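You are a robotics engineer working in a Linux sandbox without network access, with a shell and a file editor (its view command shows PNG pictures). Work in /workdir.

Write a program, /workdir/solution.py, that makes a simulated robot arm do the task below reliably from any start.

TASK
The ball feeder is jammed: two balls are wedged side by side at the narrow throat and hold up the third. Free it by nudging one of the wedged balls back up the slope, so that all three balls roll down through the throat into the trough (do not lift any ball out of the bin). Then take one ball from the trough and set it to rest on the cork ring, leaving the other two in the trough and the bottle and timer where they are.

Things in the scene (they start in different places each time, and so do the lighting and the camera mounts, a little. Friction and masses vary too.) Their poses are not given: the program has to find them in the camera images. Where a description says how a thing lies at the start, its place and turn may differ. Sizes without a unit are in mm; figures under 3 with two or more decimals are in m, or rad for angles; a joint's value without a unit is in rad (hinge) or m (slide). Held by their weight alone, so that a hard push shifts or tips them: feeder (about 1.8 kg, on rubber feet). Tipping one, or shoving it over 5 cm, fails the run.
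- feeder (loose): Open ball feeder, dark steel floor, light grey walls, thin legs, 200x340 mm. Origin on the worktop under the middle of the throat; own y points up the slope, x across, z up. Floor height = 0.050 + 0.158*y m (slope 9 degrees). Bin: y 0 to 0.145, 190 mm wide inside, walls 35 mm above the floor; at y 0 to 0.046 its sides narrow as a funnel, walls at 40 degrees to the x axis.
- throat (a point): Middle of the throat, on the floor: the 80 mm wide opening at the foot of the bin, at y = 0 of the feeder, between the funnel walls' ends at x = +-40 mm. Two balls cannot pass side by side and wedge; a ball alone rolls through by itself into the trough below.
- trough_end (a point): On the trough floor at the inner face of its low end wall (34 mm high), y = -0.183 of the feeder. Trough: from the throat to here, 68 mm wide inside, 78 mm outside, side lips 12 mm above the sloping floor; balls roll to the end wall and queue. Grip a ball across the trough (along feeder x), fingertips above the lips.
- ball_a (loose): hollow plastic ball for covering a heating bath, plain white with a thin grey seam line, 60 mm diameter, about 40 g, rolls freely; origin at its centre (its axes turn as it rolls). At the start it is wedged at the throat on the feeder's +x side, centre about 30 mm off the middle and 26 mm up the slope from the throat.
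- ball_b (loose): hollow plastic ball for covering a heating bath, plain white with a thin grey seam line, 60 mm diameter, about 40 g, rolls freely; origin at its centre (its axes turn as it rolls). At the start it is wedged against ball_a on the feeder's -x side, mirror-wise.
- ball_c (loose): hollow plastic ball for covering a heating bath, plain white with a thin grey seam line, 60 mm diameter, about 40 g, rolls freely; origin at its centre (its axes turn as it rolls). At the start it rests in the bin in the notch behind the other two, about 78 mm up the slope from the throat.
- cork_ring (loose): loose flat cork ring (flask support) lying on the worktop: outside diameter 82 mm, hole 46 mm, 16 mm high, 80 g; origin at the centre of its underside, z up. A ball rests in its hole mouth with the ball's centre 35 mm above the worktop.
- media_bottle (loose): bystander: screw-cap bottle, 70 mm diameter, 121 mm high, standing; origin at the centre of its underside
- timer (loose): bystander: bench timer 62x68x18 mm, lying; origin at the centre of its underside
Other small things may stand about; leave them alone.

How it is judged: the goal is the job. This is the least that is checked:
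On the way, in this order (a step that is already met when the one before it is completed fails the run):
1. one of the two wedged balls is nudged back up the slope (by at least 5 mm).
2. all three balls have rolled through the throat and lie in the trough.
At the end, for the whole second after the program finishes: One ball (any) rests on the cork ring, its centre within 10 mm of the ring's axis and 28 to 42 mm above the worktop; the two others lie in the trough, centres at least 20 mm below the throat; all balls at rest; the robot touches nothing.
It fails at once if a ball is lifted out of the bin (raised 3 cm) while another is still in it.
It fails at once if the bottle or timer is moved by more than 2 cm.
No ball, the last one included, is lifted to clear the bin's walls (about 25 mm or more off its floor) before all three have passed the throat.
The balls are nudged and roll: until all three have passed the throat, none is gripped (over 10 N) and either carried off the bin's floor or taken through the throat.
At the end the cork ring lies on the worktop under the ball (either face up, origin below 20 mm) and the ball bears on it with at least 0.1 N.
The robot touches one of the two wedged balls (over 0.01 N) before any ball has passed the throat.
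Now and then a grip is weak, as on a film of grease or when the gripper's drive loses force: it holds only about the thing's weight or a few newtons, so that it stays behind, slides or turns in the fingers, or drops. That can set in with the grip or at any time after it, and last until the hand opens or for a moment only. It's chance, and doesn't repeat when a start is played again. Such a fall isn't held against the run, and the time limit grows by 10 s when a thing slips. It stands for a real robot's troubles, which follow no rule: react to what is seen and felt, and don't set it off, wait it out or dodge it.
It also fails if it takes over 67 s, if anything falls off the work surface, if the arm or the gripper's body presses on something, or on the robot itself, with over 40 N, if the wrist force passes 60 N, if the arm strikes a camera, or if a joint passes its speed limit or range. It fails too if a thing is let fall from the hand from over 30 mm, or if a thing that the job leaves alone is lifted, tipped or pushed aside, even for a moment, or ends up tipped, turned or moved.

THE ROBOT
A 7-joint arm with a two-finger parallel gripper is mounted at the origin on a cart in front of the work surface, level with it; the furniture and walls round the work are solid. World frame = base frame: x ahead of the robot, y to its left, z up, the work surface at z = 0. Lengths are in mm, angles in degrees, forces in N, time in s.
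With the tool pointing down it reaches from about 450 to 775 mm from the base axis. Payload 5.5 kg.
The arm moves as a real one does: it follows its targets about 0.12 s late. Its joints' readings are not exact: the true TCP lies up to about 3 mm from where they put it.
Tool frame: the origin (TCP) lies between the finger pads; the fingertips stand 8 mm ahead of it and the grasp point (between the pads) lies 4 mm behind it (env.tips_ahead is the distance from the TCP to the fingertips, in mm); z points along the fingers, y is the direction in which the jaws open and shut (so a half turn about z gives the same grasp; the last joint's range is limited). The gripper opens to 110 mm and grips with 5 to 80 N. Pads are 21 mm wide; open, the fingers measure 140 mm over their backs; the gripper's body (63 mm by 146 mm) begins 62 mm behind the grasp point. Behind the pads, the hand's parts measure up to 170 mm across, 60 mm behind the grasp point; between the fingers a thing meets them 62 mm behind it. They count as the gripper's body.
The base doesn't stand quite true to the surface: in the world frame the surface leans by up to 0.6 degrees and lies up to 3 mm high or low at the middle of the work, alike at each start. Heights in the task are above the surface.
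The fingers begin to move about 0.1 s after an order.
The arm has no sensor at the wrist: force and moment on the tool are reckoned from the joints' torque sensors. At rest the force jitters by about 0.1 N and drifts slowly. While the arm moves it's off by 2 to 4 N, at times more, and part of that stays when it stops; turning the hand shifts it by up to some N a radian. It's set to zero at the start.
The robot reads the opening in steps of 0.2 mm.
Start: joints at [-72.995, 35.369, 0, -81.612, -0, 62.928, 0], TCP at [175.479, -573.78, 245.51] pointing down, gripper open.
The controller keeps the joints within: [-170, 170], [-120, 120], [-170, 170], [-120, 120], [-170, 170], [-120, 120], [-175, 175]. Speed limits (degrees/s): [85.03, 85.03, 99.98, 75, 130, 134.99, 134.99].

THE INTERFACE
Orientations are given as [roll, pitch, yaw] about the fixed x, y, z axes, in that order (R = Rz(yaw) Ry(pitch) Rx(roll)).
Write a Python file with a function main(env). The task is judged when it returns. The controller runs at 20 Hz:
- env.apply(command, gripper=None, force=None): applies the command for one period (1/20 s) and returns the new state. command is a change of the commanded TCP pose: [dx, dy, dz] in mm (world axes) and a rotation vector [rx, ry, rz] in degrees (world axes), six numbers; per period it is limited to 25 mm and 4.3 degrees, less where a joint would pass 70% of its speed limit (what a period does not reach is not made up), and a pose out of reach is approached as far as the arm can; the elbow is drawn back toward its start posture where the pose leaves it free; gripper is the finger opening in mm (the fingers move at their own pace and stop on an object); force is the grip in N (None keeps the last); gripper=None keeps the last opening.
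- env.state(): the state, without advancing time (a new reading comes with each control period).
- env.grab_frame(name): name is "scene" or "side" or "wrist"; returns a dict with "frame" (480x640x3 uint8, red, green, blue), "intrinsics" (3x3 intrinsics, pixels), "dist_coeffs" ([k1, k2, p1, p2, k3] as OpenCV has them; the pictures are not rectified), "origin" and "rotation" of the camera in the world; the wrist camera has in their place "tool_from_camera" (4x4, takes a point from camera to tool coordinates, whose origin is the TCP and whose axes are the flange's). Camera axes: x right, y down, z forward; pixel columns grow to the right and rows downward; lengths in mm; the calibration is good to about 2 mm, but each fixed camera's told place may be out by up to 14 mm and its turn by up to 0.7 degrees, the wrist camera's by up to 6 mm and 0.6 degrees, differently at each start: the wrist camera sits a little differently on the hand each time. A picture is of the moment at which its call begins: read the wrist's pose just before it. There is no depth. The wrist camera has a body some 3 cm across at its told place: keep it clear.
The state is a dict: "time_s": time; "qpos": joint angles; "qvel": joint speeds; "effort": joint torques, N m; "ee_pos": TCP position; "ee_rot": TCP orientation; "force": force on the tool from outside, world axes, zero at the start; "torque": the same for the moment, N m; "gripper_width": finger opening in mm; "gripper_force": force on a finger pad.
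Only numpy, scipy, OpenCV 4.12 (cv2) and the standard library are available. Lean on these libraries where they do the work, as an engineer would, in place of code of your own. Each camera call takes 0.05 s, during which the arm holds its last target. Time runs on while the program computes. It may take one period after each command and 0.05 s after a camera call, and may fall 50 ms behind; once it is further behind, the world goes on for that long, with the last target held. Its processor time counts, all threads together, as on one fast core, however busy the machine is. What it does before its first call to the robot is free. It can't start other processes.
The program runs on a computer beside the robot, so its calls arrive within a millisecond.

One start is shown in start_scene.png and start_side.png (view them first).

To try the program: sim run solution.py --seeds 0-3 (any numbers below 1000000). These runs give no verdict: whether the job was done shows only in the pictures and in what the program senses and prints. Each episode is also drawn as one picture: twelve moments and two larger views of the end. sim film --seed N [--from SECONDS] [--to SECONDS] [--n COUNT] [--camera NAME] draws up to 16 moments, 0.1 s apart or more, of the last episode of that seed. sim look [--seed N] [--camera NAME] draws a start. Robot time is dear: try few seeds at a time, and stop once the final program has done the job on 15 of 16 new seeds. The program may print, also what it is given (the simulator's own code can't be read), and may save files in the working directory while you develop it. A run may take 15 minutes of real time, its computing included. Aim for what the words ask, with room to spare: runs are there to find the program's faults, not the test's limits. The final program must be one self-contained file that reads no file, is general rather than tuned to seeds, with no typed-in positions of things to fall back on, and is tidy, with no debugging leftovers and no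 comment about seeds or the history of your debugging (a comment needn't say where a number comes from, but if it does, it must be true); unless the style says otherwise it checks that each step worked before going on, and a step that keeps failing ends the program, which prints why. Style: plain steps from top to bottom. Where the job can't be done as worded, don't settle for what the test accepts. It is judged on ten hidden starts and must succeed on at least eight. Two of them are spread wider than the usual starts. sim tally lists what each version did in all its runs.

View /workdir/start_scene.png

View /workdir/start_side.png

```bash
cd /workdir; ls -la; sim --help; sim run --help; sim look --help; sim film --help; nproc; python3 -c "import cv2,scipy,numpy;print(cv2.__version__,scipy.__version__,numpy.__version__)"
```

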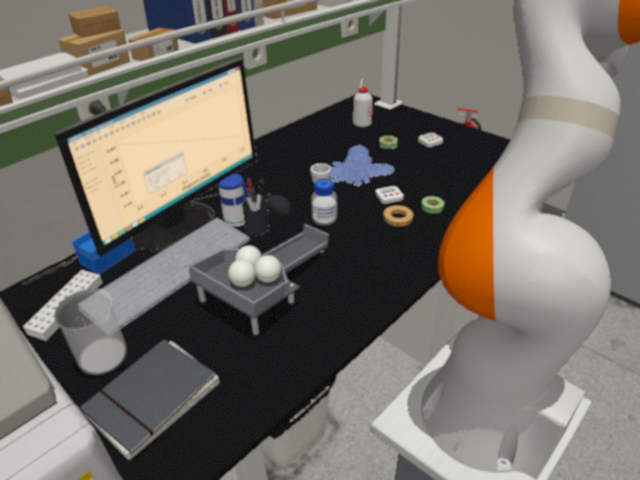

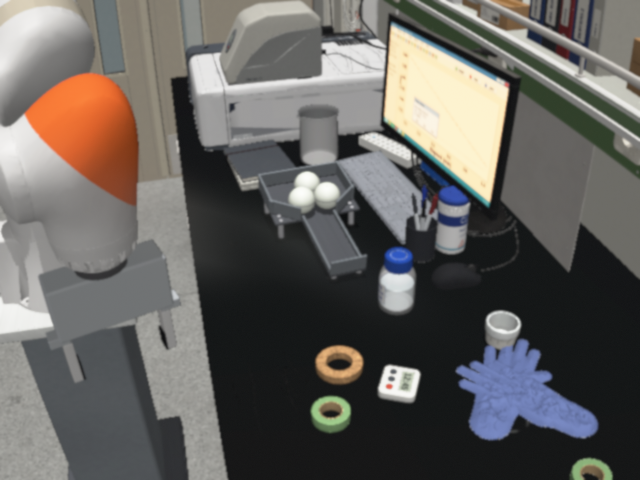

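```text
total 808
drwxr-xr-x  3 agent agent   4096 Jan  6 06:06 .
drwxr-xr-x 23 root  root    4096 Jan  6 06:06 ..
drwxr-xr-x  2 agent agent   4096 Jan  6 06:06 pics
-rw-r--r--  1 agent agent 463884 Jan  1  1970 start_scene.png
-rw-r--r--  1 agent agent 344076 Jan  1  1970 start_side.png
usage: sim [-h] {run,look,film,tally} ...

positional arguments:
  {run,look,film,tally}

options:
  -h, --help            show this help message and exit
usage: sim run [-h] [--seeds SEEDS] [--film] program

positional arguments:
  program

options:
  -h, --help     show this help message and exit
  --seeds SEEDS
  --film
usage: sim look [-h] [--seed SEED] [--camera CAMERA]

options:
  -h, --help       show this help message and exit
  --seed SEED
  --camera CAMERA
usage: sim film [-h] [--seed SEED] [--from START] [--to STOP] [--n N]
                [--camera CAMERA]

options:
  -h, --help       show this help message and exit
  --seed SEED
  --from START
  --to STOP
  --n N
  --camera CAMERA
4
4.12.0 1.16.1 2.3.5
```

```bash
cd /workdir; for s in 0 1 2 3 4 5; do sim look --seed $s; done; sim look --seed 0 --camera wrist; ls -la pics
```

```text
picture: /workdir/pics/look_1.png
picture: /workdir/pics/look_2.png
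picture: /workdir/pics/look_3.png
picture: /workdir/pics/look_4.png
picture: /workdir/pics/look_5.png
picture: /workdir/pics/look_6.png
picture: /workdir/pics/look_7.png
total 3144
drwxr-xr-x 2 agent agent   4096 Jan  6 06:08 .
drwxr-xr-x 3 agent agent   4096 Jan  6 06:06 ..
-rw-r--r-- 1 agent agent 447036 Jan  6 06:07 look_1.png
-rw-r--r-- 1 agent agent 463571 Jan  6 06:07 look_2.png
-rw-r--r-- 1 agent agent 464323 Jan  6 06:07 look_3.png
-rw-r--r-- 1 agent agent 468068 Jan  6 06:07 look_4.png
-rw-r--r-- 1 agent agent 454225 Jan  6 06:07 look_5.png
-rw-r--r-- 1 agent agent 468390 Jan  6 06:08 look_6.png
-rw-r--r-- 1 agent agent 427893 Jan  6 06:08 look_7.png
```

```bash
cd /workdir; python3 -c "
import cv2,numpy as np
I=[cv2.imread(f'pics/look_{i}.png') for i in range(1,8)]
print([i.shape for i in I])
cv2.imwrite('m.png',np.vstack([np.hstack(I[:3]),np.hstack(I[3:6])]))"
```

View /workdir/m.png

View /workdir/pics/look_7.png

```text
[(480, 640, 3), (480, 640, 3), (480, 640, 3), (480, 640, 3), (480, 640, 3), (480, 640, 3), (480, 640, 3)]
```

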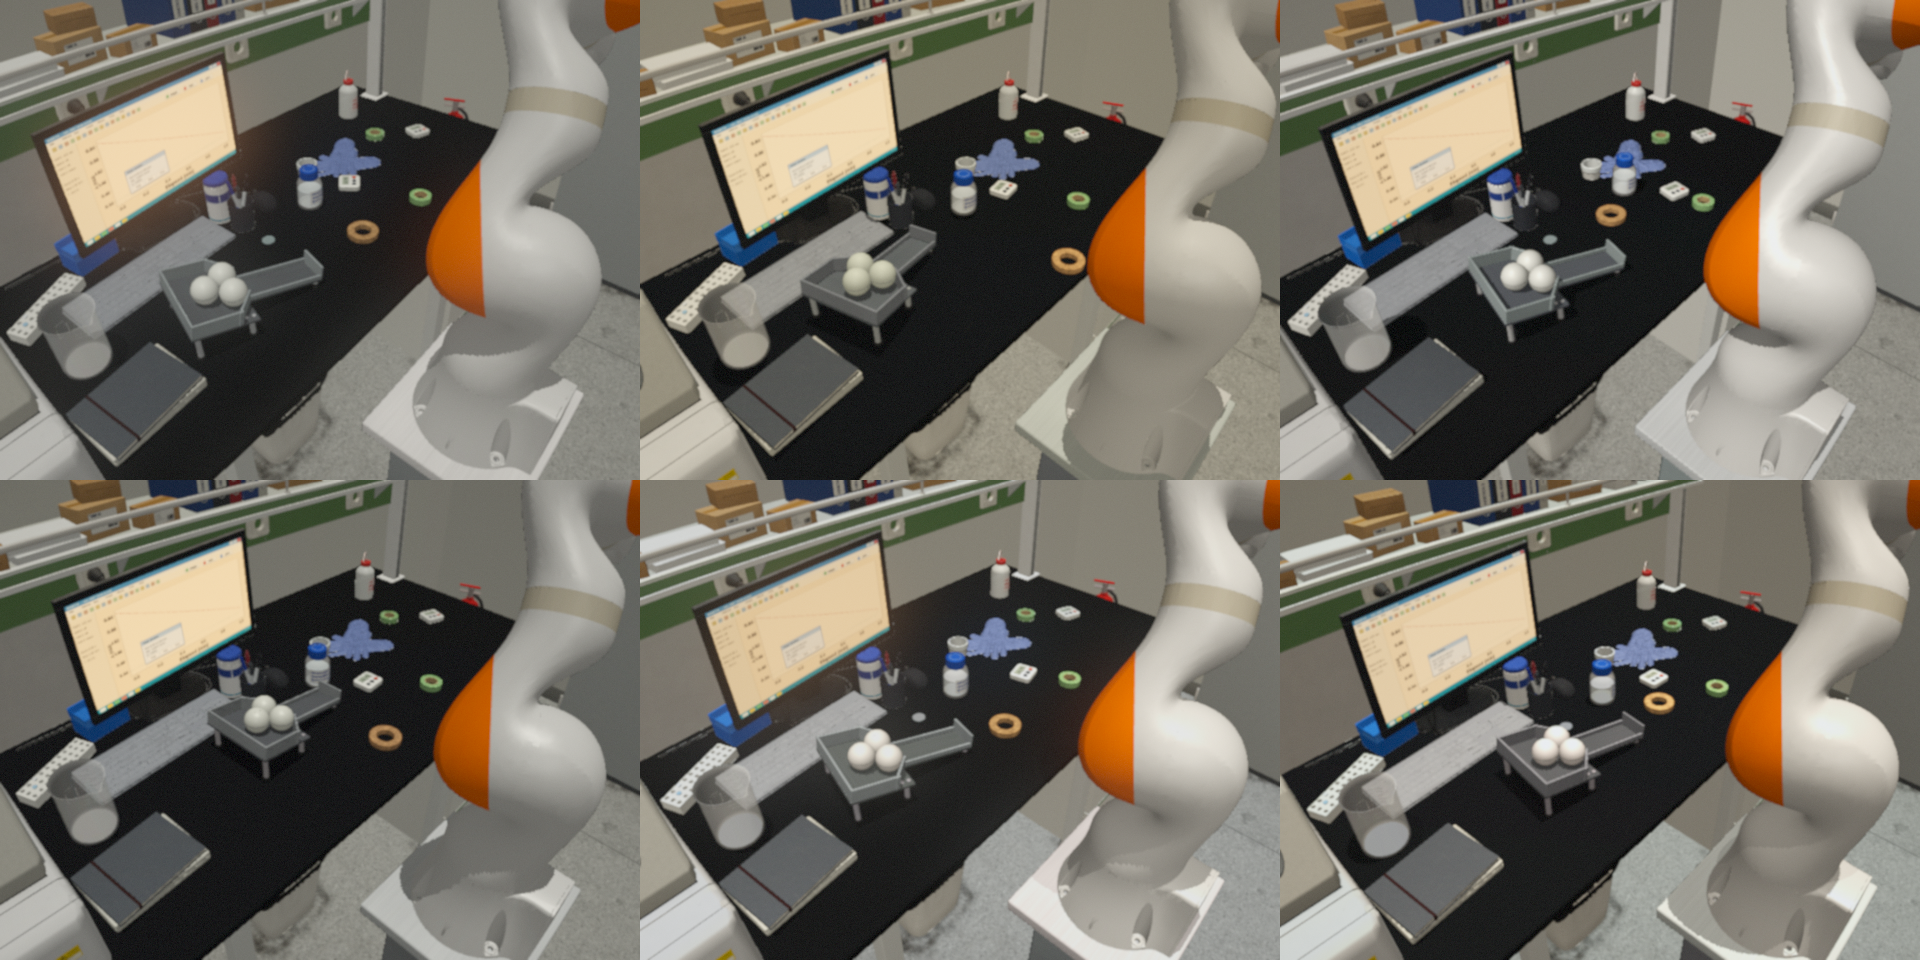

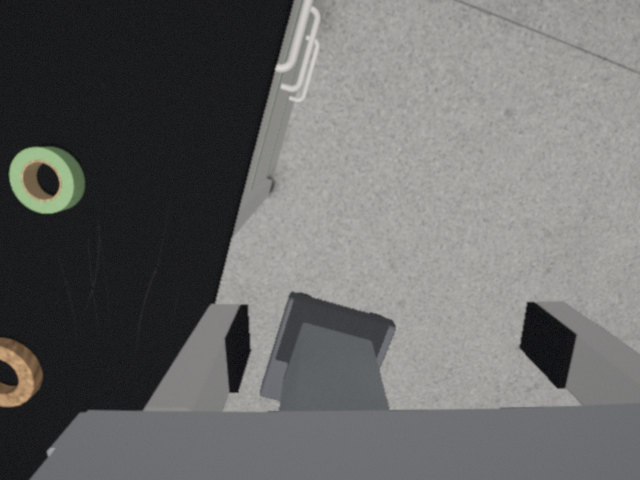

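```bash
cd /workdir; mkdir -p d; cat > probe.py <<'E'
import pickle, numpy as np, time
def main(env):
    np.set_printoptions(precision=3,suppress=True)
    s=env.state(); print(s, env.tips_ahead)
    F={n:env.grab_frame(n) for n in ("scene","side","wrist")}
    for n,f in F.items(): print(n,{k:v for k,v in f.items() if k!='frame'})
    pickle.dump((s,F),open(f'd/start_{int(time.time()*1000)}.pk','wb'))
E
sim run probe.py --seeds 0; ls d
```

```text
seed 0: ran (1.45 s)
  peaks (forces smoothed over 0.04 s; joint_speed as a share of its limit): {'wrist_N': 0.04, 'joint_speed': 0.0}
  printed:
    {'time_s': 0.0, 'qpos': array([-72.995,  35.369,   0.001, -81.612,  -0.   ,  62.927,   0.001]), 'qvel': array([-0.034,  0.002, -0.047, -0.008,  0.041,  0.021, -0.001]), 'effort': array([ -0.068, -60.043,  -0.521,  24.761,  -0.644,  -0.004,   0.023]), 'ee_pos': array([ 175.482, -573.784,  245.513]), 'ee_rot': array([180.   ,   0.092, 107.005]), 'force': array([0., 0., 0.]), 'torque': array([-0.003, -0.002, -0.004]), 'gripper_force': 0.0, 'gripper_width': 110.594} 8.0
    scene {'intrinsics': array([[516.256,   0.   , 323.935],
           [  0.   , 516.256, 227.453],
           [  0.   ,   0.   ,   1.   ]]), 'dist_coeffs': array([-0.108,  0.   ,  0.   ,  0.   ,  0.   ]), 'origin': array([-158.338,  577.688,  854.142]), 'rotation': array([-127.888,    1.43 , -139.485])}
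    side {'intrinsics': array([[665.115,   0.   , 323.868],
           [  0.   , 665.115, 248.195],
           [  0.   ,   0.   ,   1.   ]]), 'dist_coeffs': array([-0.226,  0.   ,  0.   ,  0.   ,  0.   ]), 'origin': array([  273.208, -1247.26 ,   764.811]), 'rotation': array([-121.361,    1.634,  -13.822])}
    wrist {'intrinsics': array([[378.781,   0.   , 320.751],
           [  0.   , 378.781, 243.843],
           [  0.   ,   0.   ,   1.   ]]), 'dist_coeffs': array([-0.041,  0.   ,  0.   ,  0.   ,  0.   ]), 'tool_from_camera': array([[   0.001,    0.961,    0.275,  -69.861],
           [  -1.   ,    0.001,   -0.001,   25.024],
           [  -0.002,   -0.275,    0.961, -130.471],
           [   0.   ,    0.   ,    0.   ,    1.   ]])}
1 run
start_1799215712147.pk
```

```bash
cd /workdir; cat > top.py <<'E'
import pickle,glob,cv2,numpy as np
from scipy.spatial.transform import Rotation as Ro
s,F=pickle.load(open(sorted(glob.glob('d/start*'))[0],'rb'))
out=[]
for n in ('scene','side'):
    f=F[n];R=Ro.from_euler('xyz',f['rotation'],degrees=True).as_matrix()
    X,Y=np.meshgrid(np.arange(1100,200,-1.5),np.arange(700,-800,-1.5),indexing='ij')
    P=np.stack([X,Y,0*X],-1).reshape(-1,3)
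    uv=cv2.projectPoints((P-f['origin'])@R,np.zeros(3),np.zeros(3),f['intrinsics'],f['dist_coeffs'])[0].reshape(*X.shape,2).astype('f4')
    im=cv2.remap(f['frame'][...,::-1],uv,None,1)
    for x in range(300,1100,100): cv2.line(im,(0,int((1100-x)/1.5)),(1000,int((1100-x)/1.5)),(0,120,0));cv2.putText(im,str(x),(0,int((1100-x)/1.5)),0,.4,(0,255,255))
    for y in range(-700,700,100): cv2.line(im,(int((700-y)/1.5),0),(int((700-y)/1.5),600),(0,120,0));cv2.putText(im,str(y),(int((700-y)/1.5),590),0,.4,(0,255,255))
    out.append(im)
cv2.imwrite('m.png',np.vstack(out))
E
python3 top.py
```

View /workdir/m.png

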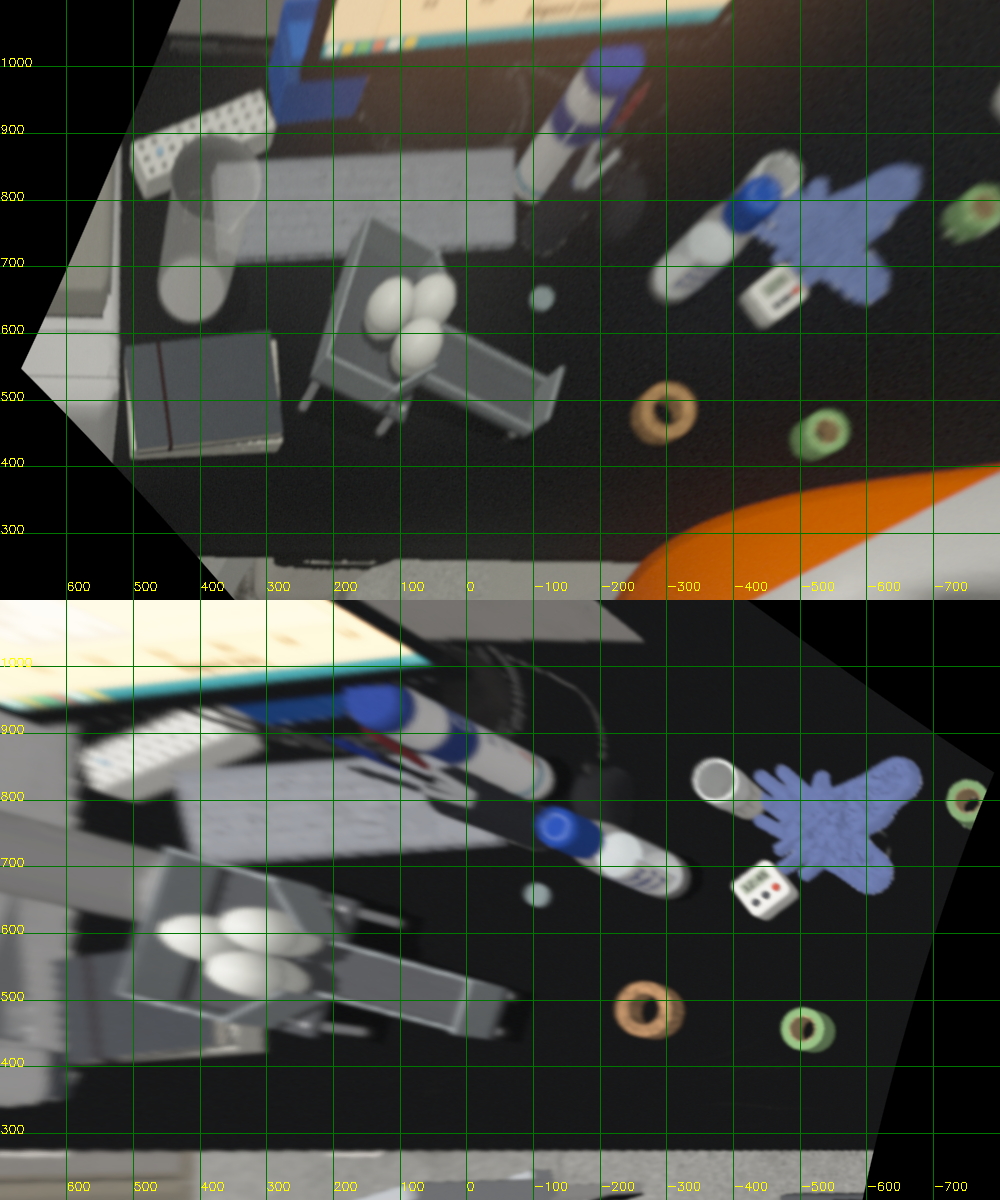

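```bash
cd /workdir; cat > probe.py <<'E'
import pickle, numpy as np, time
from scipy.spatial.transform import Rotation as Ro
def rot(s): return Ro.from_euler('xyz',s['ee_rot'],degrees=True)
def move(env,p,yaw,g=None):
    for it in range(2):
        s=env.state(); d=np.array(p)-s['ee_pos']; r=(Ro.from_euler('xyz',[180,0,yaw],degrees=True)*rot(s).inv()).as_rotvec(degrees=True)
        n=int(max(np.linalg.norm(d)/280,np.linalg.norm(r)/45,.15)*1.5*20)+1
        u=np.linspace(0,1,n+1);u=np.diff(3*u*u-2*u**3)
        for k in u: env.apply(np.r_[d*k,r*k],gripper=g)
        for k in range(8): s=env.apply(np.zeros(6))
        print(round(s['time_s'],2),s['ee_pos']-p,s['ee_rot'],s['qpos'],s['force'],s['gripper_width'])
        if np.linalg.norm(s['ee_pos']-p)<1:break
def main(env):
    np.set_printoptions(precision=2,suppress=True)
    D=[]
    def shot(n='wrist'):
        s=env.state();D.append((n,s,env.grab_frame(n)))
    for n in ("scene","side","wrist"): shot(n)
    move(env,[520,-230,280],90);shot()
    move(env,[540,100,330],90);shot()
    move(env,[540,130,190],90);shot()
    move(env,[540,130,190],90,0)
    for k in range(15): s=env.apply(np.zeros(6))
    shot();shot('scene');shot('side')
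    pickle.dump(D,open(f'd/surv_{int(time.time()*1000)}.pk','wb'))
E
sim run probe.py --seeds 0-2; python3 -c "
import pickle,glob,cv2,numpy as np
rows=[]
for f in sorted(glob.glob('d/surv*')):
    D=pickle.load(open(f,'rb'));rows.append(np.hstack([d[2]['frame'][...,::-1] for d in D[3:7]]));print(D[3][2]['tool_from_camera'],D[3][2]['intrinsics'])
cv2.imwrite('m.png',np.vstack(rows))"
```

View /workdir/m.png

```text
seed 0: ran (9.6 s)
  peaks (forces smoothed over 0.04 s; joint_speed as a share of its limit): {'wrist_N': 2.27, 'joint_speed': 0.32}
  printed:
    3.2 [-0.01 -0.    0.  ] [-180.    0.   90.] [-25.71  29.49   2.63 -85.71  -1.43  64.83  67.19] [ 1.83 -0.85 -0.75] 110.594
    5.45 [ 0.01 -0.    0.  ] [180.  -0.  90.] [  6.18  24.48   5.94 -85.65  -2.62  70.01 102.49] [ 0.63 -1.66  0.01] 110.594
    6.7 [-0.01 -0.01  0.01] [-180.    0.   90.] [ 10.81  34.33   3.78 -92.86  -2.67  52.9  105.56] [ 1.37 -0.22  0.53] 110.594
    7.4 [-0.   -0.   -0.01] [-180.    0.   90.] [ 11.38  34.32   3.   -92.86  -2.12  52.88 105.13] [ 1.32 -0.3   0.47] 0.484
seed 1: ran (9.6 s)
  peaks (forces smoothed over 0.04 s; joint_speed as a share of its limit): {'wrist_N': 2.25, 'joint_speed': 0.32}
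  printed:
    3.2 [-0.    0.   -0.01] [-180.   -0.   90.] [-25.71  29.49   2.63 -85.71  -1.43  64.83  67.19] [-2.09  0.31  0.02] 110.594
    5.45 [ 0.  0. -0.] [180.  -0.  90.] [  6.18  24.48   5.94 -85.65  -2.62  70.01 102.49] [-0.62  0.73  1.23] 110.594
    6.7 [-0.01 -0.    0.01] [-180.    0.   90.] [ 10.82  34.33   3.78 -92.86  -2.67  52.9  105.56] [-0.37  0.29  0.46] 110.594
    7.4 [ 0.    0.   -0.01] [-180.   -0.   90.] [ 11.38  34.32   3.   -92.86  -2.12  52.88 105.13] [-0.14  0.27  0.54] 0.484
seed 2: ran (9.6 s)
  peaks (forces smoothed over 0.04 s; joint_speed as a share of its limit): {'wrist_N': 2.25, 'joint_speed': 0.32}
  printed:
    3.2 [-0.01 -0.    0.  ] [180.  -0.  90.] [-25.71  29.49   2.63 -85.71  -1.43  64.83  67.19] [-0.5  -1.41 -1.17] 110.594
    5.45 [ 0.01 -0.    0.  ] [180.  -0.  90.] [  6.18  24.48   5.94 -85.65  -2.62  70.01 102.49] [-0.23 -2.    0.23] 110.594
    6.7 [0.   0.   0.01] [-180.   -0.   90.] [ 10.82  34.33   3.78 -92.86  -2.67  52.9  105.56] [-1.26 -1.43  0.05] 110.594
    7.4 [ 0.  0. -0.] [180.  -0.  90.] [ 11.38  34.32   3.   -92.86  -2.12  52.88 105.14] [-1.44 -1.37  0.13] 0.484
seed 0 drawn, picture: /workdir/pics/film_4_0.png
seed 1 drawn, picture: /workdir/pics/film_4_1.png
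seed 2 drawn, picture: /workdir/pics/film_4_2.png
3 run
[[ 6.00617136e-04  9.61353603e-01  2.75315981e-01 -6.98607386e+01]
 [-9.99998555e-01  1.01526823e-03 -1.36358052e-03  2.50238914e+01]
 [-1.59040261e-03 -2.75314764e-01  9.61352824e-01 -1.30470532e+02]
 [ 0.00000000e+00  0.00000000e+00  0.00000000e+00  1.00000000e+00]] [[378.78067749   0.         320.7512278 ]
 [  0.         378.78067749 243.84292089]
 [  0.           0.           1.        ]]
[[ 6.00617136e-04  9.61353603e-01  2.75315981e-01 -6.98589339e+01]
 [-9.99998555e-01  1.01526823e-03 -1.36358052e-03  2.50110381e+01]
 [-1.59040261e-03 -2.75314764e-01  9.61352824e-01 -1.30477994e+02]
 [ 0.00000000e+00  0.00000000e+00  0.00000000e+00  1.00000000e+00]] [[378.78067749   0.         320.7512278 ]
 [  0.         378.78067749 243.84292089]
 [  0.           0.           1.        ]]
[[ 6.00617136e-04  9.61353603e-01  2.75315981e-01 -6.98602270e+01]
 [-9.99998555e-01  1.01526823e-03 -1.36358052e-03  2.50180417e+01]
 [-1.59040261e-03 -2.75314764e-01  9.61352824e-01 -1.30473959e+02]
 [ 0.00000000e+00  0.00000000e+00  0.00000000e+00  1.00000000e+00]] [[378.78067749   0.         320.7512278 ]
 [  0.         378.78067749 243.84292089]
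 [  0.           0.           1.        ]]
```

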